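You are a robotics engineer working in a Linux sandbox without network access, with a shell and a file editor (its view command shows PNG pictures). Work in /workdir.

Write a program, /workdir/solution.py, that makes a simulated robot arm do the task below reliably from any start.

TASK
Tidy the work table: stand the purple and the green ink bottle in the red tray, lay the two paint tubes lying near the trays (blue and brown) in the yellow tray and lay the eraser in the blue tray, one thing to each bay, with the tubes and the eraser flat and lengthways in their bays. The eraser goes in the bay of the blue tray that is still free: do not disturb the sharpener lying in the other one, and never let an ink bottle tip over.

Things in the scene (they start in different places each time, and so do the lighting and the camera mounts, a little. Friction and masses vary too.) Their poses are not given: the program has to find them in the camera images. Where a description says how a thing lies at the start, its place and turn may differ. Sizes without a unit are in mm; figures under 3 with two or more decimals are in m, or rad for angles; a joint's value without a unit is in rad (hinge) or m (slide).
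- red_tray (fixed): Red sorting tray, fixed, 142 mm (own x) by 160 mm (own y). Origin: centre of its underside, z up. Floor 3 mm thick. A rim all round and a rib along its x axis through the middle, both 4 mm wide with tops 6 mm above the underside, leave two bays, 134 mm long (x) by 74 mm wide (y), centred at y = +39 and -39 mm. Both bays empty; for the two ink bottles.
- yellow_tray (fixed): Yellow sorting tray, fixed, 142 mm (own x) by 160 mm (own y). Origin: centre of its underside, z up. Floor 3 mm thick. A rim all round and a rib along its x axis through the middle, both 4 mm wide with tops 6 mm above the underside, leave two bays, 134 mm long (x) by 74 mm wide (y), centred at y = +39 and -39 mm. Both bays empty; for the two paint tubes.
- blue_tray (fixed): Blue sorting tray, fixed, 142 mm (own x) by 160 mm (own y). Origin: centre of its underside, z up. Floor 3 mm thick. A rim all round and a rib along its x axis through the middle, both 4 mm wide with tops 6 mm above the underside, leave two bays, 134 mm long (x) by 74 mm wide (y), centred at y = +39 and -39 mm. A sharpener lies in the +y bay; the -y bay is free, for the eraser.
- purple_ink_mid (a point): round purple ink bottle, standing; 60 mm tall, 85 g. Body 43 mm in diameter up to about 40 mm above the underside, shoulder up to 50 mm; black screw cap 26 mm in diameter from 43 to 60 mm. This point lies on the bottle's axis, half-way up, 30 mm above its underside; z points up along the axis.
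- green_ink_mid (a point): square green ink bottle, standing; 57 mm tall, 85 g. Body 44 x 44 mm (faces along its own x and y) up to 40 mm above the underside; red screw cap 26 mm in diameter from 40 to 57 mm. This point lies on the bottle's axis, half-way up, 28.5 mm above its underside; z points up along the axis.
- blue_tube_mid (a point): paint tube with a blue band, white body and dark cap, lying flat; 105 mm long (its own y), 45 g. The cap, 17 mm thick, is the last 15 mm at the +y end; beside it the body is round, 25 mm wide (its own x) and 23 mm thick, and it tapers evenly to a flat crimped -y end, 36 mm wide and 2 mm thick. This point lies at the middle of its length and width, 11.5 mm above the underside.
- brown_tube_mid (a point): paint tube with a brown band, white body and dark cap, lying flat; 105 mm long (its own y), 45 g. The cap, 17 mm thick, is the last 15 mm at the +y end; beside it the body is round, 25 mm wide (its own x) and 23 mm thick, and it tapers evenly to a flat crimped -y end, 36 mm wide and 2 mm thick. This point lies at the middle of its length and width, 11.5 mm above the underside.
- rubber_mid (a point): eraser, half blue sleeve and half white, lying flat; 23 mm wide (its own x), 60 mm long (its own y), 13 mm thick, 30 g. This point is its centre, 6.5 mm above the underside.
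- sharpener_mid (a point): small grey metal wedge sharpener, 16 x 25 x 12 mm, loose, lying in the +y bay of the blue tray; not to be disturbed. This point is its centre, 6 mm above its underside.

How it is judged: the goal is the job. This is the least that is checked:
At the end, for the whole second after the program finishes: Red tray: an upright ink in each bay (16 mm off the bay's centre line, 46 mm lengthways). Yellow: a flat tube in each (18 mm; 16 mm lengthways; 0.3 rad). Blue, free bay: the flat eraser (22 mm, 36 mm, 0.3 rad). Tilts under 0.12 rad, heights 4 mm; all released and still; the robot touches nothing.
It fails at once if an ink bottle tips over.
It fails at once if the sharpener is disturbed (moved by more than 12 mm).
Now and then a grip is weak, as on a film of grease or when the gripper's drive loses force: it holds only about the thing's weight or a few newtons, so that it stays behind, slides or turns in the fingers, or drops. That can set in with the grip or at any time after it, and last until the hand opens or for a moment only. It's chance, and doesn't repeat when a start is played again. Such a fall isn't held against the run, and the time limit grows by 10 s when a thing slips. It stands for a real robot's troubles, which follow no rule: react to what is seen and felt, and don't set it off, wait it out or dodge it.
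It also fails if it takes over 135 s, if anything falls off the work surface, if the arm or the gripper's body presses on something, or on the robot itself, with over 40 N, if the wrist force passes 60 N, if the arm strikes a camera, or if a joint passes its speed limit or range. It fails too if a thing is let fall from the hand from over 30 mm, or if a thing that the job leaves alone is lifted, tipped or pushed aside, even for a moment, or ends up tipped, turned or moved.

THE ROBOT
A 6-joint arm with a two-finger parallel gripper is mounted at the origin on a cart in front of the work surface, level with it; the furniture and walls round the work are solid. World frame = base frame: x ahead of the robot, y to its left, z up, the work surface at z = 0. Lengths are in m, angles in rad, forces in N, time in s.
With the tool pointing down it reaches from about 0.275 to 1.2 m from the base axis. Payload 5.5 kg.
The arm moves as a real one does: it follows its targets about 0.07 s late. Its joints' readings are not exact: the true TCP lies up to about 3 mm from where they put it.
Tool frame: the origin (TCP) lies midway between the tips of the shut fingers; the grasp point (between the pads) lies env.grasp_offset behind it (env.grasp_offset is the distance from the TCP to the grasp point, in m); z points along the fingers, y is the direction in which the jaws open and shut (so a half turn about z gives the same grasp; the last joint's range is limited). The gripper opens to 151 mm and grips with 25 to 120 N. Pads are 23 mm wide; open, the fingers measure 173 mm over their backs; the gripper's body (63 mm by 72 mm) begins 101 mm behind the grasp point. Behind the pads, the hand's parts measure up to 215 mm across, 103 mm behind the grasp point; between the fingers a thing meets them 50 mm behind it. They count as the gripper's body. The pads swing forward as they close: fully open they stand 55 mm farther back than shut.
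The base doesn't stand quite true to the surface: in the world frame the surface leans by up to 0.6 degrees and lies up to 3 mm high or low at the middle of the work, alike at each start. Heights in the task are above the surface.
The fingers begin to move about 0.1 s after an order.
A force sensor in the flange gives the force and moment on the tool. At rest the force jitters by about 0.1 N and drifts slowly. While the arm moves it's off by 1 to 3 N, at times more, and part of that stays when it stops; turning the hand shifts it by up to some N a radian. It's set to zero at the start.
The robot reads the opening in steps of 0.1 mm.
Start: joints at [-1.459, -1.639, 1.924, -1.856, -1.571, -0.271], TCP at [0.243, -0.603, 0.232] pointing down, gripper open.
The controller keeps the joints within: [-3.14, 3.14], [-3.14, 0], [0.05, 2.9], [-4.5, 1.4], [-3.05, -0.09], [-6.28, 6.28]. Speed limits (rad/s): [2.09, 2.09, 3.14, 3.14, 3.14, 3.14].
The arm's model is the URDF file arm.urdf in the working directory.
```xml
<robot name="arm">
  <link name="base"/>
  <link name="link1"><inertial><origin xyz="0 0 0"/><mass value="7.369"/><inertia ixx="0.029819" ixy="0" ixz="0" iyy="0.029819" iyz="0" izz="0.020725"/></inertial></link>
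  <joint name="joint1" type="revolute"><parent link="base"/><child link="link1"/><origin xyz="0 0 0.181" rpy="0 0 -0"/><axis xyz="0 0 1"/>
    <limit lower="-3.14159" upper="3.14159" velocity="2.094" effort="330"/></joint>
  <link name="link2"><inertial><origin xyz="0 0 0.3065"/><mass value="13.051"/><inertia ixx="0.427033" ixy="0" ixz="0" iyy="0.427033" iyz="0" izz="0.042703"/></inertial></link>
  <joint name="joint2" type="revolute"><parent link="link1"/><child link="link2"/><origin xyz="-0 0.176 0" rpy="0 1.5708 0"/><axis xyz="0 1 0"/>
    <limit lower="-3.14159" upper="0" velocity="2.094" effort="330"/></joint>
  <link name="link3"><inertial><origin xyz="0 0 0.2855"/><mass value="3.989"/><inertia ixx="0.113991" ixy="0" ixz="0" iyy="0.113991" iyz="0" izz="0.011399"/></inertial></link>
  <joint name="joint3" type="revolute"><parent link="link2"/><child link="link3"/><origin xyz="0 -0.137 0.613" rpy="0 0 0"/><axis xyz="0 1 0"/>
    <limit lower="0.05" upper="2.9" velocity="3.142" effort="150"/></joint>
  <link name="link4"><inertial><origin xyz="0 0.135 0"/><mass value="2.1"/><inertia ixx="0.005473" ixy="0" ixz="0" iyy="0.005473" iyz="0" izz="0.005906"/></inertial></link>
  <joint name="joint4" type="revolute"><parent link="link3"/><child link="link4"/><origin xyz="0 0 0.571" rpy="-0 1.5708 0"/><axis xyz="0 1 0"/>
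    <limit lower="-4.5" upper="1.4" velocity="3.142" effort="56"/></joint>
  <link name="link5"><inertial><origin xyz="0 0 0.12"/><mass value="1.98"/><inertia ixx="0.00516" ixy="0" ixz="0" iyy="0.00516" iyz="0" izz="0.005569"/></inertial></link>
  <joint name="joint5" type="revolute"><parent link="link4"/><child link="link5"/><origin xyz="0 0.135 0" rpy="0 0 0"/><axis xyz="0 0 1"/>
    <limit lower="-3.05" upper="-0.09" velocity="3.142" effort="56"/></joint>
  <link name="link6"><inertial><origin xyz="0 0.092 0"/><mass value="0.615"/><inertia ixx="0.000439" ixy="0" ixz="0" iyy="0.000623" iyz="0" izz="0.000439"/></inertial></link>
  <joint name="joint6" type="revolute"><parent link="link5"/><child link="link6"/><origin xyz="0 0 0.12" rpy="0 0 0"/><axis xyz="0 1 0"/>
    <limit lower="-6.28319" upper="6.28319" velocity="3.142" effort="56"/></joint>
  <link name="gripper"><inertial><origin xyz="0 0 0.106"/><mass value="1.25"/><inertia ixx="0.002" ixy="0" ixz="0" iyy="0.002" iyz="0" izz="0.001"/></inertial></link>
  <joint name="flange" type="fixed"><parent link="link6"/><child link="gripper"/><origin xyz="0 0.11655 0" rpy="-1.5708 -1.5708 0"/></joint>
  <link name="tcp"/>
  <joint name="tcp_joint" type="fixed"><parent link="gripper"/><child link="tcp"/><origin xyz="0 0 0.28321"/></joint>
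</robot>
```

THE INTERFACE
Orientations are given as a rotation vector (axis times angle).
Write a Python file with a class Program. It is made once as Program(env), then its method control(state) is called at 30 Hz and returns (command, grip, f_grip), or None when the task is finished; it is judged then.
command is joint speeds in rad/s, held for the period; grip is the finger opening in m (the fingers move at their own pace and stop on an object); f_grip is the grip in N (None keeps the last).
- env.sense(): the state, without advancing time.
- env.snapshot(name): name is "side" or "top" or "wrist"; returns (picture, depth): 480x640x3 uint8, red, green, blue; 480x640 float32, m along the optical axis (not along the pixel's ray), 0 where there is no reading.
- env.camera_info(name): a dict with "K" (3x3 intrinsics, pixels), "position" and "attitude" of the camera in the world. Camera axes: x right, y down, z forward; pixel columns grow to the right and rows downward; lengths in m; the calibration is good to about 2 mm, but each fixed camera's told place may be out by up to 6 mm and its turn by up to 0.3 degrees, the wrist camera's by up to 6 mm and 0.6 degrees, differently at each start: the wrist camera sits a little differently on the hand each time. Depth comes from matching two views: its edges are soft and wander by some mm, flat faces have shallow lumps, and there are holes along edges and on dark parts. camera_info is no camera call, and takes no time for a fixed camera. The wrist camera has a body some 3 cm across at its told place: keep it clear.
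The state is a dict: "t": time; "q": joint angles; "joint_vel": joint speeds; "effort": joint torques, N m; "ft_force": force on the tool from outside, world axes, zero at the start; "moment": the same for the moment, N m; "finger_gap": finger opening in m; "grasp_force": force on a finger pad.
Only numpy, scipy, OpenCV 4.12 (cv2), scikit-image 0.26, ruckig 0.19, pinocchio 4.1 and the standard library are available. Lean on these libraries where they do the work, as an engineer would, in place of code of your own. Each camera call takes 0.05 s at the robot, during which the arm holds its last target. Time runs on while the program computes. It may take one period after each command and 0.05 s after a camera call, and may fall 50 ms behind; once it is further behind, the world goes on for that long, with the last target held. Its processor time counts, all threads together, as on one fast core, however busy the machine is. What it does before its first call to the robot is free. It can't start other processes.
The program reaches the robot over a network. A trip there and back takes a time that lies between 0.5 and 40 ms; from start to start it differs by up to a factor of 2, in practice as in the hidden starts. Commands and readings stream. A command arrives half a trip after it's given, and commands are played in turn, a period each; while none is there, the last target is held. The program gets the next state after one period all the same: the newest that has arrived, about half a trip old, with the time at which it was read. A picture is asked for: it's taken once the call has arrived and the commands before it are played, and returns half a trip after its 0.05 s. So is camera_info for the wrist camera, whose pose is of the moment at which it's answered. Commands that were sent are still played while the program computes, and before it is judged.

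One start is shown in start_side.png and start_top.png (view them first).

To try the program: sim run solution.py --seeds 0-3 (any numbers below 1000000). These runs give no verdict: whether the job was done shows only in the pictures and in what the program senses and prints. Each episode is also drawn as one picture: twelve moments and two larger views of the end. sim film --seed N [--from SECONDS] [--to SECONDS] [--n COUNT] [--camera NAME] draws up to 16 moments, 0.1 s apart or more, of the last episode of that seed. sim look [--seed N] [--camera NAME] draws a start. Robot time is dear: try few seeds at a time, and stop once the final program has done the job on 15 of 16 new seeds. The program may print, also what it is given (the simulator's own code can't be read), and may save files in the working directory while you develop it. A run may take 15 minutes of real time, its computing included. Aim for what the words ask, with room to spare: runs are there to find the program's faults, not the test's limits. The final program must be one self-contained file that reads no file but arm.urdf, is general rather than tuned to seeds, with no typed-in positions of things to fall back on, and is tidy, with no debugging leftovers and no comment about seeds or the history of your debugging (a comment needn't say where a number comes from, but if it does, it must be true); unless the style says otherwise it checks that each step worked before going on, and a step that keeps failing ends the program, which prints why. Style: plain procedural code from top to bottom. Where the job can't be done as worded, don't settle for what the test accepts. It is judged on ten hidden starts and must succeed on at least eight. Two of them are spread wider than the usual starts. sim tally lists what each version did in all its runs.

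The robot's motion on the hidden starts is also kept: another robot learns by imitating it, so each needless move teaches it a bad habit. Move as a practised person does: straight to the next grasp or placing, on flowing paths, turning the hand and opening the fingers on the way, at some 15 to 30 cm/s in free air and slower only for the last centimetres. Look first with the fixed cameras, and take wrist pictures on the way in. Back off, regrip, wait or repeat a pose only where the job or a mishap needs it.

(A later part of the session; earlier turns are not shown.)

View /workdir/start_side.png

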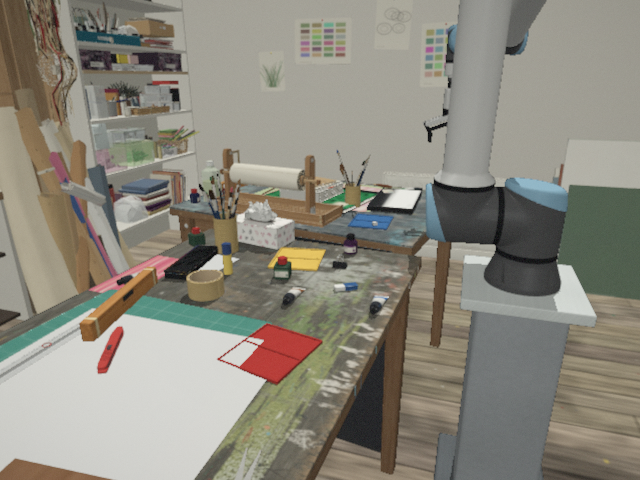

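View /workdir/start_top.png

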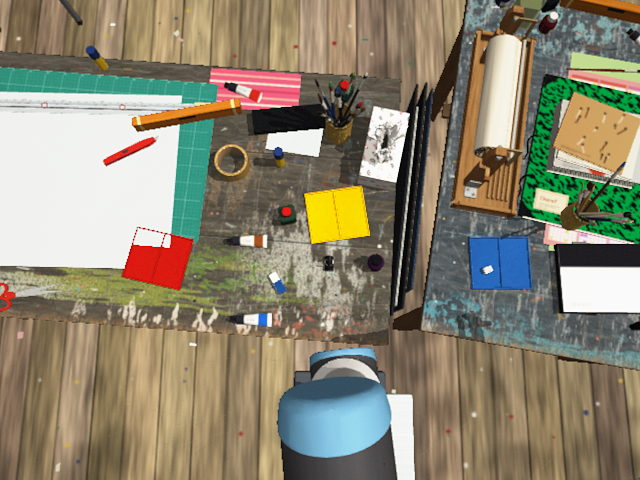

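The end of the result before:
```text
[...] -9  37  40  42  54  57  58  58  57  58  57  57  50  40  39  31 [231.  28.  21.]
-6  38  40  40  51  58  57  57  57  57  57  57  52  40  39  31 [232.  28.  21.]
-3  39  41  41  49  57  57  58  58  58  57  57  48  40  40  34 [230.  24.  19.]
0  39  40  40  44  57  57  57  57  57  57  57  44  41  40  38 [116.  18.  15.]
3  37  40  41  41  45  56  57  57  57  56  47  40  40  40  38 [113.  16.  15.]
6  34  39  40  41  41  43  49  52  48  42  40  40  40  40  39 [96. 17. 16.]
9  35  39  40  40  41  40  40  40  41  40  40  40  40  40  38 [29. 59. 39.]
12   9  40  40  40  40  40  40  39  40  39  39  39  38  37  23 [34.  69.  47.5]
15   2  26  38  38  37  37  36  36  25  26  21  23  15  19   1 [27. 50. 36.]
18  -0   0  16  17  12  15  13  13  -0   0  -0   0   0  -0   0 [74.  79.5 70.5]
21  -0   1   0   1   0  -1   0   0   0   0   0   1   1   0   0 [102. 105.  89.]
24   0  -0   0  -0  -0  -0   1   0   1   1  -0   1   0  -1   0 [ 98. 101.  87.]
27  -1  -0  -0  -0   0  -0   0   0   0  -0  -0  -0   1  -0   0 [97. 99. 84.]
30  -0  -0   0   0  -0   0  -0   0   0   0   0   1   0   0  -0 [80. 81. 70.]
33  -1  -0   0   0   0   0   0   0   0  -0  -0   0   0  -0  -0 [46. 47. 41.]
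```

```bash
cd /workdir; cat > solution.py <<'E'
"""Tidy the work table: inks to the red tray, paint tubes to the yellow, the eraser to the blue.

The top camera finds the trays, the things and the clutter. A wrist picture on the way in sharpens each
grasp and each placing, and one more after letting go checks the result. Every picture is turned into a
top-down map of height and colour, to which the known shapes are fitted.

Poses are (x, y, yaw). A thing's yaw is the direction of its length, the hand's is that of the tool's x axis,
so the jaws close across it. Functions that move the robot are generators: they yield one command a period.
"""
from itertools import permutations, product
from types import SimpleNamespace

import cv2
import numpy as np
import pinocchio as pin
import ruckig
from scipy.spatial import cKDTree
from scipy.spatial.transform import Rotation

cv2.setNumThreads(1)

DT = 1 / 30
CELL = 0.002                # side of a map cell
WORK_RADIUS = 0.88          # things and trays are looked for this far from the base
CROSS_SPEED = 0.28
TURN_SPEED = 1.4
RISE_SPEED = 0.20
SINK_SPEED = 0.14
LOOK_SPEED = 0.05           # downward speed at the moment of a wrist picture
CREEP_SPEED = 0.012
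GRIP_FORCE = 35.0
MAX_TRIES = 5

BAY_OFFSET = 0.039
TRAY_FLOOR = 0.003

# Faces of the fully open hand in the tool frame, as measured with the wrist camera and a touch of the table.
LINK_FACE_X = 0.0192        # camera-side face of the outer finger links
LINK_MIDDLE_Z = -0.1522     # their middle line, z = LINK_MIDDLE_Z + LINK_SLOPE * |y|
LINK_SLOPE = 0.25
LINK_LENGTH = 0.080

COLOURS = ["any", "white", "dark", "green", "brown", "red", "yellow", "blue", "not red", "not yellow", "not blue"]

ARM = pin.buildModelFromUrdf("arm.urdf")
ARM_DATA = ARM.createData()
TCP = ARM.getFrameId("tcp")


class Failure(Exception):
    """The job can't go on."""


class Dropped(Exception):
    """The thing has left the fingers."""


# ---------------------------------------------------------------- plane geometry

def wrap(angle, period=2 * np.pi):
    return (angle + period / 2) % period - period / 2


def to_world(poses, points):
    """Coordinates x, y of points given in the frame of a pose, or of each of several poses."""
    px, py, yaw = np.moveaxis(np.asarray(poses, np.float32)[..., None], -2, 0)
    c, s = np.cos(yaw), np.sin(yaw)
    return px + c * points[:, 0] - s * points[:, 1], py + s * points[:, 0] + c * points[:, 1]


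def to_local(poses, points):
    """Coordinates x, y of world points in the frame of a pose, or of each of several poses."""
    px, py, yaw = np.moveaxis(np.asarray(poses, np.float32)[..., None], -2, 0)
    c, s = np.cos(yaw), np.sin(yaw)
    dx, dy = points[:, 0] - px, points[:, 1] - py
    return c * dx + s * dy, c * dy - s * dx


def compose(a, b):
    c, s = np.cos(a[2]), np.sin(a[2])
    return np.array([a[0] + c * b[0] - s * b[1], a[1] + s * b[0] + c * b[1], a[2] + b[2]])


def invert(a):
    return compose([0, 0, -a[2]], [-a[0], -a[1], 0])


def distance(a, b):
    return float(np.hypot(a[0] - b[0], a[1] - b[1]))


# ---------------------------------------------------------------- shapes seen from above
# Each takes x (along) and y (across) in mm and gives the height in mm and the colour there, or None outside.

def round_ink(x, y):
    r = np.hypot(x, y)
    if r < 13:
        return 60, "dark"
    return (59 - r, "dark") if r < 21.5 else None


def square_ink(x, y):
    if np.hypot(x, y) < 13:
        return 57, "red"
    return (40, "green") if max(abs(x), abs(y)) < 22 else None


def tube(x, y, band):
    half_width = 8.5 if x > 37.5 else np.interp(x, [-52.5, 37.5], [18, 12.5])
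    if abs(x) > 52.5 or abs(y) > half_width:
        return None
    ridge = 20 if x > 37.5 else np.interp(x, [-52.5, -20, -5, 15, 25], [2, 13, 18, 22, 23])
    return ridge * (1 - 0.3 * (y / half_width) ** 2), "dark" if x > 18 else band if -40 < x < -18.5 else "white"


def eraser(x, y):
    if abs(x) > 30 or abs(y) > 11.5:
        return None
    return (13, "blue") if x < 4 else (12.3, "white")


def pack_probes(rows):
    """Probes from rows of (x, y, height, colour, on the top face), in mm."""
    x, y, height, colour, top = zip(*rows)
    return SimpleNamespace(xy=np.float32(np.c_[x, y] / 1000), height=np.float32(height) / 1000,
                           colour=np.array([COLOURS.index(c) for c in colour]), top=np.array(top))


def thing_probes(shape, count=420):
    """Points scattered over a shape and over a strip of bare table round it."""
    rng = np.random.default_rng(0)
    compass = [(np.cos(a), np.sin(a)) for a in np.arange(8) * np.pi / 4]
    rows = []
    while len(rows) < count:
        x, y = rng.uniform([-62, -32], [62, 32])
        here = shape(x, y)
        if here:
            around = [shape(x + 4 * c, y + 4 * s) for c, s in compass]
            rows.append((x, y, *here, all(a and abs(a[0] - here[0]) < 4 for a in around)))
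        elif any(shape(x + 7 * c, y + 7 * s) for c, s in compass):
            rows.append((x, y, 0, "any", False))
    return pack_probes(rows)


def tray_probes(colour, count=600):
    """Points on a tray's rim and just outside it."""
    rng = np.random.default_rng(0)
    x, y = rng.uniform([-78, -87], [78, 87], (30 * count, 2)).T
    outside = np.maximum(abs(x) - 71, abs(y) - 80)
    rows = [(x[i], y[i], 4, colour, False) if outside[i] < 0 else (x[i], y[i], 1, "not " + colour, False)
            for i in np.flatnonzero(abs(outside) < 6)[:count]]
    return pack_probes(rows)


def sharpener_probes():
    """A grey island in blue."""
    return pack_probes([(r * np.cos(a), r * np.sin(a), height, colour, False)
                        for r, height, colour in ((4, 8, "not blue"), (21, 3, "blue"))
                        for a in np.arange(12) * np.pi / 6])


def new_thing(name, tray, shape, colour, size, turns, tip, grips, slack):
    """size: length, width, height. turns: like grasps in a full turn. tip: height of the fingertips above the
    underside. grips: places along its length to grip, best first. slack: how far it may lie from its bay's
    middle (along, across, turn)."""
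    return SimpleNamespace(name=name, tray=tray, probes=thing_probes(shape), colour=colour, length=size[0],
                           width=size[1], height=size[2], turns=turns, tip=tip, grips=grips, slack=slack,
                           is_ink=tray == "red", pose=None, bay=None, lost=False, tries=0)


def new_things():
    tube_facts = ((0.105, 0.031, 0.023), 2, 0.004, (0.012, 0.002, 0.022), (0.014, 0.015, 0.2))
    ink_slack = (0.042, 0.013, np.inf)
    return [new_thing("purple ink", "red", round_ink, "dark", (0.043, 0.043, 0.060), 24, 0.014, (0,), ink_slack),
            new_thing("green ink", "red", square_ink, "red", (0.044, 0.044, 0.057), 4, 0.014, (0,), ink_slack),
            new_thing("blue tube", "yellow", lambda x, y: tube(x, y, "blue"), "blue", *tube_facts),
            new_thing("brown tube", "yellow", lambda x, y: tube(x, y, "brown"), "brown", *tube_facts),
            new_thing("eraser", "blue", eraser, "blue", (0.060, 0.023, 0.013), 2, 0.003, (0, -0.01, 0.01),
                      (0.033, 0.019, 0.2))]


def new_trays():
    return {colour: SimpleNamespace(probes=tray_probes(colour), pose=None, bays=(1, -1))
            for colour in ("red", "yellow", "blue")}


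# ---------------------------------------------------------------- the arm and its cameras

def tool_frame(q):
    pin.framesForwardKinematics(ARM, ARM_DATA, q)
    return ARM_DATA.oMf[TCP].homogeneous.copy()


def planar(frame):
    return np.array([frame[0, 3], frame[1, 3], np.arctan2(frame[1, 0], frame[0, 0])])


def joints_for(q, pose, z):
    """The joint angles next to q that put the tool at the pose and height, pointing down."""
    c, s = np.cos(pose[2]), np.sin(pose[2])
    attitude = np.array([[c, s, 0], [s, -c, 0], [0, 0, -1]])
    for _ in range(3):
        frame = tool_frame(q)
        error = np.r_[[pose[0], pose[1], z] - frame[:3, 3], pin.log3(attitude @ frame[:3, :3].T)]
        q = q + np.linalg.solve(pin.computeFrameJacobian(ARM, ARM_DATA, q, TCP, pin.LOCAL_WORLD_ALIGNED), error)
    return np.clip(q, ARM.lowerPositionLimit + 0.02, ARM.upperPositionLimit - 0.02)


def tip_setback(gap):
    """How far the fingertips stand behind the TCP at this opening."""
    return LINK_LENGTH - np.sqrt(LINK_LENGTH ** 2 - (gap / 2) ** 2)


def camera_frame(info):
    frame = np.eye(4)
    frame[:3, :3] = Rotation.from_rotvec(info["attitude"]).as_matrix()
    frame[:3, 3] = info["position"]
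    return frame


def unproject(depth, K, frame):
    """Images of x, y and z of each pixel, for a camera at the given frame."""
    u = np.float32((np.arange(depth.shape[1]) - K[0, 2]) / K[0, 0])[None, :]
    v = np.float32((np.arange(depth.shape[0]) - K[1, 2]) / K[1, 1])[:, None]
    return [(row[0] * u + (row[1] * v + row[2])) * depth + row[3] for row in np.float32(frame[:3])]


def densest(values):
    """The value round which most of the values crowd, to find a flat face among stray points."""
    if len(values) < 50:
        raise Failure("the wrist camera doesn't see the open fingers")
    values = np.sort(values)
    ends = np.searchsorted(values, values + 0.002)
    first = np.argmax(ends - np.arange(len(values)))
    return float(values[first:ends[first]].mean())


def calibrate_wrist_camera(bot):
    """Find where the camera really sits on the hand from its view of the open fingers."""
    _, depth = bot.env.snapshot("wrist")
    info = bot.env.camera_info("wrist")
    mount = np.linalg.inv(tool_frame(bot.state["q"])) @ camera_frame(info)
    x, y, z = (a[(depth > 0) & (depth < 0.25)] for a in unproject(depth, info["K"], mount))
    pads = (abs(abs(y) - bot.state["finger_gap"] / 2) < 0.010) & (z > -0.088) & (z < -0.050)
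    y_error = (densest(y[pads & (y > 0)]) + densest(y[pads & (y < 0)])) / 2
    out = abs(y - y_error)
    links = (out > 0.03) & (out < 0.09) & (x > 0.012) & (z < -0.11)
    face = densest(x[links])
    middle = np.median((z - LINK_SLOPE * out)[links & (abs(x - face) < 0.0015)])
    error = np.array([face - LINK_FACE_X, y_error, middle - LINK_MIDDLE_Z])
    if abs(error).max() > 0.012:
        raise Failure("the fingers are not where the wrist camera should see them")
    mount[:3, 3] -= error
    bot.mount, bot.wrist_K = mount, info["K"]


# ---------------------------------------------------------------- maps

def colour_layers(rgb):
    """For each of COLOURS, how well each cell matches it, from 0 to 1."""
    hue, sat, val = np.float32(cv2.split(cv2.cvtColor(rgb, cv2.COLOR_RGB2HSV)))

    def ramp(a, low, high):
        return np.clip((a - low) / (high - low), 0, 1)

    vivid = ramp(sat, 90, 150) * (val > 35)
    layers = {"any": np.ones_like(hue),
              "white": ramp(val, 70, 230) * ramp(sat, 90, 50),
              "dark": ramp(val, 125, 70),
              "green": ramp(val, 150, 100) * ((hue > 40) & (hue < 95)),
              "brown": vivid * ((hue > 5) & (hue < 18)),
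              "red": vivid * ((hue <= 5) | (hue > 170)),
              "yellow": ramp(sat, 130, 190) * ((hue >= 18) & (hue < 35)),
              "blue": vivid * ((hue > 100) & (hue < 122))}
    layers.update({"not " + name: 1 - layers[name] for name in ("red", "yellow", "blue")})
    return np.stack([layers[name].ravel() for name in COLOURS])


def make_map(picture, xyz, keep, low, high):
    """A top-down map between two corners: world z, height above the table and colour. NaN where unseen."""
    rows, columns = np.ceil(np.subtract(high, low) / CELL).astype(int)
    i, j = (np.int32((xyz[k] - np.float32(low[k])) / np.float32(CELL)) for k in (0, 1))
    pixels = np.flatnonzero(keep & (xyz[2] > -0.03) & (i > 1) & (i < rows - 2) & (j > 1) & (j < columns - 2))
    cell = i.ravel()[pixels] * columns + j.ravel()[pixels]
    values = [None, xyz[2].ravel()[pixels], *picture.reshape(-1, 3)[pixels].T]
    sums = [np.float32(np.bincount(cell, v, rows * columns)).reshape(rows, columns) for v in values]
    count, *sums = [np.where(sums[0] > 0, s, cv2.boxFilter(s, -1, (3, 3), normalize=False)) for s in sums]
    z, *rgb = [s / np.maximum(count, 1) for s in sums]
    z = np.where(count > 0.5, z, np.nan).ravel()
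    xy = np.float32((np.indices((rows, columns)).reshape(2, -1).T + 0.5) * CELL + low)

    sample = np.flatnonzero(abs(z) < 0.025)[::7]
    if len(sample) < 100:
        raise Failure("a camera sees no table")
    terms = np.c_[xy[sample], np.ones(len(sample))]
    plane = np.array([0, 0, np.median(z[sample])])
    for band in (0.008, 0.005, 0.004):
        near = abs(terms @ plane - z[sample]) < band
        plane = np.linalg.lstsq(terms[near], z[sample][near], rcond=None)[0]
    height = np.float32(z - xy @ plane[:2] - plane[2])
    return SimpleNamespace(low=np.float32(low), size=(rows, columns), xy=xy, z=z, height=height,
                           colours=colour_layers(np.uint8(np.dstack(rgb))))


def top_map(bot):
    """Map the whole work area with the top camera, leaving out the arm."""
    picture, depth = bot.env.snapshot("top")
    info = bot.env.camera_info("top")
    depth = cv2.medianBlur(depth, 3)
    xyz = unproject(depth, info["K"], camera_frame(info))
    keep = (depth > 0) & (np.hypot(xyz[0], xyz[1]) > 0.27) & (xyz[2] < 0.4)
    tip = tool_frame(bot.state["q"])[:3, 3]
    keep &= (np.hypot(xyz[0] - tip[0], xyz[1] - tip[1]) > 0.15) | (xyz[2] < tip[2] - 0.03)
    return make_map(picture, xyz, keep, (0.15, -0.75), (1.0, 0.75))


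def wrist_map(bot, reach=0.15):
    """Map what lies round the hand with the wrist camera, leaving out the fingers and the blurred edges."""
    before = bot.state
    picture, depth = bot.env.snapshot("wrist")
    after = bot.env.sense()
    share = np.clip(1 - 0.05 / max(after["t"] - before["t"], 0.05), 0, 1)    # it's taken 0.05 s before the answer
    tool = tool_frame(before["q"] + share * (after["q"] - before["q"]))
    gap = before["finger_gap"]

    depth = cv2.medianBlur(depth, 3)
    step = cv2.morphologyEx(depth, cv2.MORPH_GRADIENT, np.ones((3, 3), np.uint8))
    x, y, z = unproject(depth, bot.wrist_K, bot.mount)
    above_tips = -z - np.float32(tip_setback(gap))
    hand = (above_tips > 0.06) | ((above_tips > -0.004) & (abs(y) > gap / 2 - 0.002))
    hand &= (abs(x) < 0.045) & (abs(y) < gap / 2 + 0.04)
    keep = (depth > 0) & (step < 0.014 * depth) & ~hand
    view = make_map(picture, unproject(depth, bot.wrist_K, tool @ bot.mount), keep,
                    tool[:2, 3] - reach, tool[:2, 3] + reach)
    view.hand, view.hand_z = planar(tool), tool[2, 3]
    return view


def cells_at(view, x, y):
    i = np.clip(np.int32((x - view.low[0]) / np.float32(CELL)), 0, view.size[0] - 1)
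    j = np.clip(np.int32((y - view.low[1]) / np.float32(CELL)), 0, view.size[1] - 1)
    return i * view.size[1] + j


def heights_in(view, pose, half_length, half_width):
    """The world z of the seen cells of a rectangle."""
    patch = np.float32(list(product(np.arange(-half_length, half_length, 0.003),
                                    np.arange(-half_width, half_width, 0.003))))
    z = view.z[cells_at(view, *to_world(pose, patch))]
    return z[np.isfinite(z)]


# ---------------------------------------------------------------- fitting shapes to maps

def agreement(view, probes, poses, lift=0.0, every=1):
    """How well each probe's height and colour agree with the map, from 0 to 1. NaN where unseen."""
    cell = cells_at(view, *to_world(poses, probes.xy[::every]))
    height = probes.height[::every]
    miss = abs(view.height[cell] - height - np.float32(lift) * (height > 0))
    return np.clip(1.4 - miss / (0.006 + 0.12 * height), 0, 1), view.colours[probes.colour[::every], cell]


def scores(view, probes, poses, lift=0.0, every=1):
    by_height, by_colour = agreement(view, probes, poses, lift, every)
    return np.nan_to_num((by_height + by_colour) / 2, nan=0.65).mean(axis=-1)


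def refine(view, probes, pose, reach, turn, lift=0.0):
    """The best-fitting pose within about reach and turn of the given one, by a coarse-to-fine search."""
    for count, every in ((7, 3), (5, 2), (5, 1)):
        shifts = np.linspace(-reach, reach, count)
        poses = pose + np.array(list(product(shifts, shifts, np.linspace(-turn, turn, 5) if turn else [0])))
        score = scores(view, probes, poses, lift, every)
        pose = poses[score >= score.max() - 0.002].mean(axis=0)
        reach, turn = reach * 0.35, turn * 0.4
    return pose


def likeness(view, thing, pose, lift=0.0):
    """How much what lies at the pose looks like the thing, judged by its worst feature. 0 if it's hidden."""
    by_height, by_colour = agreement(view, thing.probes, pose, lift)
    seen = np.isfinite(by_height)
    top = seen & thing.probes.top
    marked = seen & (thing.probes.colour == COLOURS.index(thing.colour))
    around = seen & (thing.probes.height == 0)
    if top.sum() < 0.3 * thing.probes.top.sum() or not marked.any() or not around.any():
        return 0.0
    return float(min(by_height[top].mean(), by_colour[marked].mean(), by_height[around].mean() + 0.4))


def fit_near(view, thing, pose, reach=0.016, lift=0.0):
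    """The thing's pose close to the given one, or None if it isn't there."""
    pose = refine(view, thing.probes, pose, reach, 0 if thing.turns > 4 else 0.2, lift)
    return pose if likeness(view, thing, pose, lift) > 0.5 else None


def search(view, thing, near):
    """The thing's pose anywhere on the map, or None. Of two alike, the one closer to the given place."""
    marked = np.uint8(view.colours[COLOURS.index(thing.colour)] > 0.7) & (view.height > 0.3 * thing.height)
    seeds = cv2.dilate(marked.reshape(view.size), np.ones((3, 3) if thing.is_ink else (31, 31), np.uint8)) > 0
    seeds[1::2], seeds[:, 1::2] = False, False
    level = (view.height > 0.45 * thing.height) & (view.height < thing.height + 0.012)
    xy = view.xy[seeds.ravel() & level]
    xy = xy[np.hypot(*xy.T) < WORK_RADIUS]
    xy = xy[np.argsort(np.hypot(*(xy - near[:2]).T))[:1500]]
    yaws = {24: [0], 4: np.arange(4) * np.pi / 8, 2: np.arange(20) * np.pi / 10}[thing.turns]
    poses = np.c_[np.repeat(xy, len(yaws), axis=0), np.tile(yaws, len(xy))]
    score = scores(view, thing.probes, poses, every=6) - 0.1 * np.hypot(*(poses[:, :2] - near[:2]).T)
    found = []
    while len(poses) and len(found) < 4:
        best = poses[np.argmax(score)]
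        found.append(fit_near(view, thing, best, 0.008))
        other = (np.hypot(*(poses[:, :2] - best[:2]).T) > 0.015) | (abs(wrap(poses[:, 2] - best[2])) > 1)
        poses, score = poses[other], score[other]
    return max((pose for pose in found if pose is not None), default=None,
               key=lambda pose: scores(view, thing.probes, pose) - 0.1 * distance(pose, near))


def underside(view, thing, pose):
    """World z of the middle of the thing's underside, and its slope along its length, from its top face."""
    probes = thing.probes
    z = view.z[cells_at(view, *to_world(pose, probes.xy))] - probes.height
    seen = probes.top & np.isfinite(z)
    x, z = probes.xy[seen, 0], z[seen]
    if len(z) < 12:
        return None, 0.0
    i, j = np.nonzero(x[:, None] - x > 0.008)
    slope = float(np.median((z[i] - z[j]) / (x[i] - x[j]))) if len(i) else 0.0
    return float(np.median(z - slope * x)), slope


def find_tray(view, colour, probes):
    """The pose of the largest flat patch of this colour that has the size of a tray."""
    mask = (view.colours[COLOURS.index(colour)] > 0.6) & (view.height < 0.015) & (np.hypot(*view.xy.T) < WORK_RADIUS)
    _, labels, stats, _ = cv2.connectedComponentsWithStats(np.uint8(mask).reshape(view.size))
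    areas = stats[1:, cv2.CC_STAT_AREA] * CELL ** 2
    if not len(areas) or areas.max() < 0.4 * 0.142 * 0.160:
        raise Failure(f"can't find the {colour} tray")
    centre, _, angle = cv2.minAreaRect(view.xy[labels.ravel() == np.argmax(areas) + 1])
    poses = [refine(view, probes, np.r_[centre, np.radians(angle + turn)], 0.009, 0.06) for turn in (0, 90)]
    return max(poses, key=lambda pose: scores(view, probes, pose))


def bay_pose(tray, bay):
    return compose(tray.pose, [0, bay * BAY_OFFSET, 0])


def bay_without_sharpener(view, tray):
    spots = list(product(np.arange(-0.056, 0.057, 0.003), np.arange(-0.027, 0.028, 0.003), [0]))
    probes = sharpener_probes()
    return min((1, -1), key=lambda bay: scores(view, probes, [compose(bay_pose(tray, bay), s) for s in spots]).max())


# ---------------------------------------------------------------- obstacles

def raised_points(view, things):
    """Rows of (x, y, height) for all that stands up from the table, apart from the given things."""
    height = cv2.dilate(np.nan_to_num(view.height).reshape(view.size), np.ones((2, 2), np.uint8))[::2, ::2].ravel()
    xy = view.xy.reshape(*view.size, 2)[::2, ::2].reshape(-1, 2) - np.float32(CELL / 2)
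    points = np.c_[xy, height][height > 0.009]
    for thing, blur in things:
        if len(points):
            points = points[cKDTree(body_points(thing)[:, :2]).query(points[:, :2], distance_upper_bound=blur)[0] > blur]
    return points


def body_points(thing):
    body = thing.probes.height > 0
    return np.c_[(*to_world(thing.pose, thing.probes.xy[body]), thing.probes.height[body])]


def obstacles(scene, apart_from=None):
    return np.vstack([scene.clutter] + [body_points(t) for t in scene.things if t is not apart_from])


def obstacles_seen(scene, view, apart_from, blur):
    """The obstacles on a wrist map, and those known before where it shows nothing."""
    known = obstacles(scene, apart_from)
    unseen = cv2.erode(np.uint8(np.isnan(view.z)).reshape(view.size), np.ones((5, 5), np.uint8)).ravel() > 0
    hidden = unseen[cells_at(view, known[:, 0], known[:, 1])]
    return np.vstack([raised_points(view, [(apart_from, blur)]), known[hidden]])


def hand_blocks(gap, held=None):
    """The hand as upright blocks without tops: centre x, y, half sizes x, y, and bottom above the fingertips."""
    blocks = [(0, 0, 0.020, gap / 2 + 0.033, 0.052), (0, 0, 0.036, 0.045, 0.115),
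              (0.080, 0, 0.022, 0.025, 0.190), (0, 0, 0.065, 0.065, 0.280)]
    for side in (1, -1):
        blocks += [(0, side * (gap / 2 + 0.006), 0.012, 0.006, 0), (0, side * (gap / 2 + 0.011), 0.013, 0.011, 0.030)]
    if held:
        blocks.append((held.in_hand[0], 0, held.length / 2, held.width / 2, -held.tip))
    return np.float32(blocks)


def block_gaps(poses, blocks, points):
    """For each block: how far each point lies outside it sideways at each pose, and its height above the bottom."""
    poses = np.asarray(poses)
    close = cKDTree(poses[:, :2]).query(points[:, :2])[0] < 0.09 + 0.4 * np.clip(points[:, 2] - 0.08, 0, 0.15)
    points = np.float32(np.vstack([points[close], [0, 0, 1]]))
    x, y = to_local(poses, points)
    for cx, cy, half_x, half_y, bottom in blocks:
        tall = points[:, 2] > bottom - 0.02
        dx, dy = abs(x[:, tall] - cx) - half_x, abs(y[:, tall] - cy) - half_y
        yield np.where((dx > 0) & (dy > 0), np.hypot(dx, dy), np.maximum(dx, dy)), points[tall, 2] - bottom


def clearance(poses, blocks, tip_height, points):
    """The room round the hand at each pose, with its fingertips at the given height."""
    return np.min([np.maximum(aside, tip_height - over).min(axis=1)
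                   for aside, over in block_gaps(poses, blocks, points)], axis=0)


def safe_heights(poses, blocks, points, margin):
    """The lowest TCP height at each pose that passes well clear of the obstacles."""
    return margin + np.max([np.where(aside < 0.016, over, -1).max(axis=1)
                            for aside, over in block_gaps(poses, blocks, points)], axis=0)


# ---------------------------------------------------------------- choosing

def hand_costs(bot, poses, room, turn_cost):
    """What speaks against each hand pose: little room, a long turn, a wound-up wrist."""
    yaws = np.asarray(poses)[:, 2]
    return (np.maximum(0.013 - room, 0) / 0.004) ** 2 + turn_cost * abs(yaws - bot.across.position[2]) + 50 * (abs(yaws) > 4)


def near_hand_yaw(bot, pose):
    yaw = bot.across.position[2]
    return np.r_[pose[:2], yaw + wrap(pose[2] - yaw)]


def choose_grasp(bot, thing, points, turn_cost):
    """The best hand pose and finger opening for the thing."""
    choices = list(product(thing.grips, np.arange(thing.turns) * 2 * np.pi / thing.turns))
    poses = [near_hand_yaw(bot, compose(thing.pose, [along, 0, turn])) for along, turn in choices]
    off_centre = np.array([along != thing.grips[0] for along, _ in choices])
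    grasps = []
    for spare, narrow_cost in ((0.012, 0), (0.009, 0.7), (0.006, 2.5)):
        gap = thing.width + 2 * spare
        room = clearance(poses, hand_blocks(gap), thing.tip, points)
        costs = hand_costs(bot, poses, room, turn_cost) + off_centre + narrow_cost
        best = np.argmin(costs)
        grasps.append(SimpleNamespace(pose=poses[best], gap=gap, room=room[best], cost=costs[best]))
    return min(grasps, key=lambda grasp: grasp.cost)


def release_gap(thing):
    return thing.width + 0.014


def choose_spot(bot, tray, bay, thing, points, turn_cost):
    """The best hand pose to set the thing down in a bay: in its middle, unless something is in the way."""
    turns = np.arange(min(thing.turns, 12)) * 2 * np.pi / min(thing.turns, 12)
    blocks = hand_blocks(release_gap(thing), thing)
    hand_on_thing = invert(thing.in_hand)
    for shares in ([0], [-0.8, -0.4, 0, 0.4, 0.8]):
        choices = np.array(list(product(shares, shares, turns)))
        offsets = choices * [thing.slack[0], thing.slack[1], 1]
        poses = [near_hand_yaw(bot, compose(compose(bay_pose(tray, bay), o), hand_on_thing)) for o in offsets]
        room = clearance(poses, blocks, TRAY_FLOOR + thing.tip, points)
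        costs = hand_costs(bot, poses, room, turn_cost) + 1.5 * (choices[:, :2] ** 2).sum(axis=1)
        best = np.argmin(costs)
        if room[best] > 0.011:
            break
    return poses[best]


def free_bays(scene, thing):
    taken = [other.bay for other in scene.things if other.tray == thing.tray and other is not thing]
    return [bay for bay in scene.trays[thing.tray].bays if bay not in taken]


def bay_holding(scene, thing):
    """The free bay in which the thing lies as it should, or None."""
    for bay in free_bays(scene, thing):
        along, across, turn = compose(invert(bay_pose(scene.trays[thing.tray], bay)), thing.pose)
        if np.all(np.abs([along, across, wrap(turn, np.pi)]) < thing.slack):
            return bay
    return None


def choose_next(bot, scene, waiting):
    """The thing to start with for the shortest round, unless it's hemmed in."""
    def empty_way(order):
        starts = [bot.across.position] + [scene.trays[thing.tray].pose for thing in order]
        return sum(distance(start, thing.pose) for start, thing in zip(starts, order))

    def cost(thing):
        way = min(empty_way(order) for order in permutations(waiting) if order[0] is thing)
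        return way + 0.1 * choose_grasp(bot, thing, obstacles(scene, thing), 0.3).cost

    return next((thing for thing in waiting if thing.lost), None) or min(waiting, key=cost)


# ---------------------------------------------------------------- moving

def new_axes(position):
    """A group of coordinates that follows one jerk-limited path."""
    rest = [0.0] * len(position)
    return SimpleNamespace(planner=ruckig.Ruckig(len(position)), position=np.array(position), velocity=rest,
                           acceleration=rest, path=None, clock=0.0)


def plan(axes, target, speeds, accelerations, jerks, end_velocity=0.0):
    request, path = ruckig.InputParameter(len(target)), ruckig.Trajectory(len(target))
    request.current_position, request.current_velocity = list(axes.position), axes.velocity
    request.current_acceleration = axes.acceleration
    request.target_position, request.target_velocity = [float(t) for t in target], [end_velocity] * len(target)
    request.max_velocity, request.max_acceleration, request.max_jerk = speeds, accelerations, jerks
    request.synchronization = ruckig.Synchronization.Phase
    axes.planner.calculate(request, path)
    return path


def plan_across(bot, pose):
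    way = abs(pose[:2] - bot.across.position[:2])
    speed = CROSS_SPEED * max(way.max() / max(np.hypot(*way), 1e-9), 0.7)
    return plan(bot.across, pose, [speed, speed, TURN_SPEED], [0.7, 0.7, 4.0], [4.0, 4.0, 25.0])


def plan_vertical(bot, z, speed, end_speed=0.0):
    return plan(bot.vertical, [z], [speed], [0.7], [5.0], -min(end_speed, speed))


def follow(axes, path):
    axes.path, axes.clock = path, 0.0


def time_left(axes):
    return max(axes.path.duration - axes.clock, 0.0) if axes.path else 0.0


def positions(path, times):
    return np.array([path.at_time(min(t, path.duration))[0] for t in times])


def step(bot):
    """Advance along the paths for one period, and keep watch on what the fingers hold."""
    for axes in (bot.across, bot.vertical):
        if axes.path:
            axes.clock += DT
            position, axes.velocity, axes.acceleration = axes.path.at_time(axes.clock)
            axes.position = np.array(position)
    speeds = (joints_for(bot.q, bot.across.position, bot.vertical.position[0]) - bot.q) / DT
    speeds /= max(1.0, np.max(abs(speeds) / (0.85 * ARM.velocityLimit)))
    bot.q = bot.q + speeds * DT
    yield speeds, bot.gap, GRIP_FORCE
    bot.forces = bot.forces[-14:] + [bot.state["ft_force"][2]]
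    if bot.held:
        if bot.state["finger_gap"] > bot.held_gap - 0.003:
            bot.held.pose = compose(planar(tool_frame(bot.state["q"])), bot.held.in_hand)
        elif bot.state["finger_gap"] < 0.009:
            raise Dropped


def travel(bot, pose, z, gap, points, margin, lowest):
    """Rise, cross and sink in one arch over the obstacles, to arrive at the pose at height z or more, still
    sinking. The hand doesn't go sideways below the height lowest."""
    across = plan_across(bot, pose)
    times = np.linspace(0, across.duration, int(across.duration / 0.07) + 2)
    blocks = hand_blocks(max(gap, bot.state["finger_gap"]) if bot.state["finger_gap"] < 0.1 else gap, bot.held)
    floor = np.maximum(safe_heights(positions(across, times), blocks, points, margin), lowest)
    z = max(z, floor[-1])
    crest = max(floor.max() + 0.005, z + min(0.025, 0.005 + 0.02 * across.duration))
    if bot.vertical.position[0] > crest:
        follow(bot.vertical, plan_vertical(bot, crest, np.clip((bot.vertical.position[0] - crest) / max(across.duration, DT), 0.08, SINK_SPEED)))
    else:
        follow(bot.vertical, plan_vertical(bot, crest, RISE_SPEED))
    while np.any(positions(bot.vertical.path, bot.vertical.clock + times + 0.12)[:, 0] < floor):
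        yield from step(bot)

    follow(bot.across, plan_across(bot, pose))
    while True:
        if bot.across.clock > 0.15 or not time_left(bot.across):
            bot.gap = gap
        sink = plan_vertical(bot, z, SINK_SPEED, LOOK_SPEED)
        ahead = times > bot.across.clock
        if sink.duration >= time_left(bot.across) - 0.1 and bot.vertical.velocity[0] < 0.03 and (
                not ahead.any() or np.all(positions(sink, times[ahead] - bot.across.clock)[:, 0] > floor[ahead] - 0.002)):
            break
        yield from step(bot)
    bot.gap = gap
    follow(bot.vertical, sink)
    while time_left(bot.vertical) > DT / 2:
        yield from step(bot)


def sink_until_touch(bot, z, speed, end_speed, force):
    """Sink to height z. If something pushes back with this force, stop there and return True."""
    follow(bot.vertical, plan_vertical(bot, z, speed, end_speed))
    free = np.median(bot.forces)
    while time_left(bot.vertical) > (DT if end_speed else 0):
        yield from step(bot)
        if bot.forces[-1] - free > force:
            bot.vertical = new_axes([tool_frame(bot.state["q"])[2, 3] + 0.0002])
            return True
    return False


def descend(bot, pose, z, lined_up_by, end_speed=0.0):
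    """Go down to height z, getting over the pose before the height lined_up_by. True if it met something."""
    follow(bot.across, plan_across(bot, pose))
    speed = np.clip((bot.vertical.position[0] - lined_up_by) / max(time_left(bot.across), DT), 0.01, SINK_SPEED)
    follow(bot.vertical, plan_vertical(bot, z, speed, end_speed))
    while time_left(bot.across) > 0.1 and time_left(bot.vertical) > DT:
        yield from step(bot)
    return (yield from sink_until_touch(bot, z, SINK_SPEED, end_speed, 8.0))


def close_fingers(bot):
    """Close until the fingers stand still, and return their opening."""
    bot.gap = 0.0
    gaps = []
    while len(gaps) < 45 and not (len(gaps) > 4 and gaps[-1] < gaps[0] - 0.002 and gaps[-3] - gaps[-1] < 0.0005):
        yield from step(bot)
        gaps.append(bot.state["finger_gap"])
    return gaps[-1]


def open_fingers(bot, gap):
    bot.held, bot.gap = None, gap
    for _ in range(45):
        yield from step(bot)
        if bot.state["finger_gap"] > gap - 0.002:
            return
    raise Failure("the fingers don't open")


def finish_paths(bot):
    while time_left(bot.across) or time_left(bot.vertical):
        yield from step(bot)


# ---------------------------------------------------------------- the job

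def survey(bot, scene):
    """Find the things and the clutter with the top camera, and the trays too if they aren't known yet."""
    view = top_map(bot)
    for colour, tray in scene.trays.items():
        if tray.pose is None:
            tray.pose = find_tray(view, colour, tray.probes)
            if colour == "blue":
                tray.bays = (bay_without_sharpener(view, tray),)
    middle = np.mean([tray.pose for tray in scene.trays.values()], axis=0)
    for thing in scene.things:
        if thing.bay is None:
            thing.pose, thing.lost = search(view, thing, middle if thing.pose is None else thing.pose), False
            if thing.pose is None:
                raise Failure(f"can't find the {thing.name}" + (" standing" if thing.is_ink else " lying flat"))
    scene.clutter = raised_points(view, [(thing, 0.010 + 0.2 * thing.height) for thing in scene.things])
    scene.aligned = False


def align_scene(scene, shift):
    """Move all that the top camera found by the error that the wrist camera has shown it to have."""
    for item in [*scene.things, *scene.trays.values()]:
        item.pose[:2] += shift
    scene.clutter[:, :2] += shift
    scene.aligned = True


def lies_in_bay(scene, view, thing):
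    """The bay in which the thing lies flat on the floor, or None."""
    bay = bay_holding(scene, thing)
    if bay is None:
        return None
    base, slope = underside(view, thing, thing.pose)
    floor = bay_floor(view, bay_pose(scene.trays[thing.tray], bay))
    return bay if base is not None and abs(base - floor) < 0.003 and abs(slope) < 0.09 else None


def bay_floor(view, pose):
    """World z of the floor of a bay."""
    z = heights_in(view, pose, 0.062, 0.032)
    if len(z) < 30:
        raise Failure("can't see the floor of the bay")
    return float(np.median(z[z < np.percentile(z, 10) + 0.003]))


def pick_up(bot, scene, thing):
    """Go to the thing and grip it. False if that has to be tried again."""
    grasp = choose_grasp(bot, thing, obstacles(scene, thing), 0.5)
    look_z = thing.height + 0.05
    if thing.lost:
        grasp.pose[2], look_z = bot.across.position[2], look_z + 0.03
    yield from travel(bot, grasp.pose, look_z, grasp.gap, obstacles(scene), 0.018, 0.03)

    view = wrist_map(bot, 0.22 if thing.lost else 0.13)
    pose = None if thing.lost else fit_near(view, thing, thing.pose)
    if pose is None:
        pose = search(view, thing, thing.pose)
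    elif not scene.aligned:
        align_scene(scene, pose[:2] - thing.pose[:2])
    if pose is None:
        print(f"the {thing.name} isn't under the hand; looking for it from above")
        yield from travel(bot, near_hand_yaw(bot, bot.home), bot.home_z, grasp.gap, obstacles(scene), 0.03, 0.1)
        follow(bot.vertical, plan_vertical(bot, bot.home_z - 0.01, SINK_SPEED))
        yield from finish_paths(bot)
        survey(bot, scene)
        return False
    thing.pose, thing.lost = pose, False
    thing.bay = lies_in_bay(scene, view, thing)
    if thing.bay:
        return False

    points = obstacles_seen(scene, view, thing, 0.008)
    grasp = choose_grasp(bot, thing, points, 3.0)
    if grasp.room < 0.001:
        print(f"no room for the fingers round the {thing.name}")
        return False
    base, _ = underside(view, thing, thing.pose)
    ground = np.concatenate([heights_in(view, compose(grasp.pose, [0, side * (grasp.gap / 2 + 0.003), 0]), 0.012, 0.009)
                             for side in (1, -1)] + [[base]])
    tips = max(base + thing.tip, np.percentile(ground[ground < base + 0.009], 90) + 0.0025)
    if distance(grasp.pose, bot.across.position) > 0.03 or abs(grasp.pose[2] - bot.across.position[2]) > 0.5:
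        yield from travel(bot, grasp.pose, thing.height + 0.03, grasp.gap, obstacles(scene), 0.018, 0.03)
    bot.gap = grasp.gap
    if (yield from descend(bot, grasp.pose, tips - tip_setback(thing.width), base + thing.height + 0.008)):
        print(f"the fingers met something on the way down to the {thing.name}")
        return False

    gap = yield from close_fingers(bot)
    if abs(gap - thing.width) > 0.007:
        print(f"the fingers closed to {1000 * gap:.0f} mm, which isn't the {thing.name}")
        yield from open_fingers(bot, grasp.gap)
        return False
    held = compose(invert(grasp.pose), thing.pose)
    thing.in_hand = np.array([held[0], 0, held[2]])
    thing.below_tcp = bot.vertical.position[0] - base
    bot.held, bot.held_gap = thing, gap
    return True


def put_down(bot, scene, thing):
    """Carry the thing to its bay, set it down, let go and check how it lies."""
    tray = scene.trays[thing.tray]
    bay = max(free_bays(scene, thing), key=lambda bay: distance(bay_pose(tray, bay), thing.pose))
    points = obstacles(scene, thing)
    spot = choose_spot(bot, tray, bay, thing, points, 0.5)
    start_z = bot.vertical.position[0]
    yield from travel(bot, spot, thing.below_tcp + (0.030 if thing.is_ink else 0.045), 0.0, points,
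                      0.025 if thing.is_ink else 0.035, start_z + 0.018)

    view = wrist_map(bot)
    tray.pose = refine(view, tray.probes, tray.pose, 0.009, 0.03)
    floor = bay_floor(view, bay_pose(tray, bay))
    thing.pose = compose(view.hand, thing.in_hand)
    expected = view.hand_z - thing.below_tcp
    base, slope = underside(view, thing, thing.pose)
    base = expected if base is None else base
    pose = fit_near(view, thing, thing.pose, 0.008, base - floor + TRAY_FLOOR)
    if pose is not None:
        thing.pose, thing.in_hand = pose, compose(invert(view.hand), pose)
        base, slope = underside(view, thing, pose)
    sag = max(abs(slope) - 0.03, 0) * thing.length / 2
    touch_z = view.hand_z - (base - sag - floor)
    steady = pose is not None and abs(base - sag - expected) < 0.003
    doubt = 0.002 if steady else 0.008

    spot = choose_spot(bot, tray, bay, thing, obstacles_seen(scene, view, thing, 0.012), 3.0)
    if not (yield from descend(bot, spot, touch_z + doubt, touch_z + 0.012, CREEP_SPEED)):
        yield from sink_until_touch(bot, touch_z + 0.0002 if steady else view.hand_z - expected + floor, CREEP_SPEED, 0, 3.0)
    yield from open_fingers(bot, release_gap(thing))

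    view = wrist_map(bot, 0.11)
    pose = fit_near(view, thing, thing.pose, 0.008)
    if pose is None:
        thing.lost = True
    else:
        thing.pose = pose
        thing.bay = lies_in_bay(scene, view, thing)
    if thing.bay is None:
        print(f"the {thing.name} doesn't lie as it should")


def tidy_table(bot, scene):
    calibrate_wrist_camera(bot)
    survey(bot, scene)
    while waiting := [thing for thing in scene.things if thing.bay is None]:
        thing = choose_next(bot, scene, waiting)
        thing.tries += 1
        if thing.tries > MAX_TRIES:
            raise Failure(f"{MAX_TRIES} tries at the {thing.name} have failed")
        try:
            if (yield from pick_up(bot, scene, thing)):
                yield from put_down(bot, scene, thing)
        except Dropped:
            print(f"the {thing.name} slipped out of the fingers")
            bot.held, thing.lost = None, True
            follow(bot.across, plan_across(bot, bot.across.position + 0.25 * np.array(bot.across.velocity)))
    print("all five things are in their bays")


def run(bot, scene):
    try:
        yield from tidy_table(bot, scene)
    except Failure as reason:
        print("giving up:", reason)
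    follow(bot.vertical, plan_vertical(bot, max(bot.vertical.position[0], 0.09), RISE_SPEED))
    yield from finish_paths(bot)


def new_bot(env, state):
    tool = tool_frame(state["q"])
    return SimpleNamespace(env=env, state=state, q=np.array(state["q"]), home=planar(tool), home_z=tool[2, 3],
                           across=new_axes(planar(tool)), vertical=new_axes([tool[2, 3]]),
                           gap=state["finger_gap"], held=None, held_gap=0.0, forces=[0.0])


class Program:
    def __init__(self, env):
        self.scene = SimpleNamespace(things=new_things(), trays=new_trays(), clutter=None, aligned=False)
        self.bot = new_bot(env, env.sense())
        self.commands = run(self.bot, self.scene)

    def control(self, state):
        self.bot.state = state
        return next(self.commands, None)
E
cat > t_top.py <<'E'
import pickle,sys,time,glob,numpy as np,cv2
import solution as S
np.set_printoptions(precision=3,suppress=True,linewidth=160)
class Env:
    def __init__(s,d): s.d=d
    def snapshot(s,n): return s.d[n][0]
    def camera_info(s,n): return s.d[n][1]
    def sense(s): return s.d['st']
out=[]
for f in sorted(glob.glob(sys.argv[1])):
    d=pickle.load(open(f,'rb'));P=S.Program(Env(d));t=time.process_time()
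    S.calibrate_wrist_camera(P.bot)
    try: S.survey(P.bot,P.scene)
    except S.Failure as e: print('FAIL',e)
    t=time.process_time()-t
    v=S.top_map(P.bot)
    print(f,round(t,2),P.bot.mount[:3,3]*1000,[(round(S.likeness(v,th,th.pose),2),round(float(S.scores(v,th.probes,th.pose)),2)) for th in P.scene.things if th.pose is not None],[round(float(S.scores(v,tr.probes,tr.pose)),2) for tr in P.scene.trays.values()])
    im=d['top'][0][0][...,::-1].copy();ci=d['top'][1];W=np.linalg.inv(S.camera_frame(ci));im=cv2.resize(im,None,fx=2,fy=2)
    def pr(x,y,z):
        p=ci['K']@(W@[x,y,z+.004,1])[:3];return tuple(np.int32(p[:2]/p[2]*2+1))
    def box(pose,a,b,z,c):
        x,y=S.to_world(pose,np.array([[a,b],[a,-b],[-a,-b],[-a,b],[a,b],[0,0]]));cv2.polylines(im,[np.array([pr(*p,z) for p in zip(x,y)])],False,c,1)
    if P.scene.clutter is not None:
        for p in P.scene.clutter: im[np.clip(pr(*p)[1],0,959),np.clip(pr(*p)[0],0,1279)]=(255,0,255)
    for th in P.scene.things:
        if th.pose is not None: box(th.pose,th.length/2,th.width/2,th.height*.7,(0,255,0))
    for tr in P.scene.trays.values():
        for b in tr.bays: box(S.bay_pose(tr,b),.067,.037,.003,(255,255,0))
    out.append(im[280:700,220:1160])
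while len(out)%2: out.append(out[0]*0)
for k in range(0,len(out),6):
    o=out[k:k+6];cv2.imwrite(f'm{k//6}.png',np.vstack([np.hstack(o[i:i+2]) for i in range(0,len(o),2)]))
E
python t_top.py 'data/p*.pkl'
```

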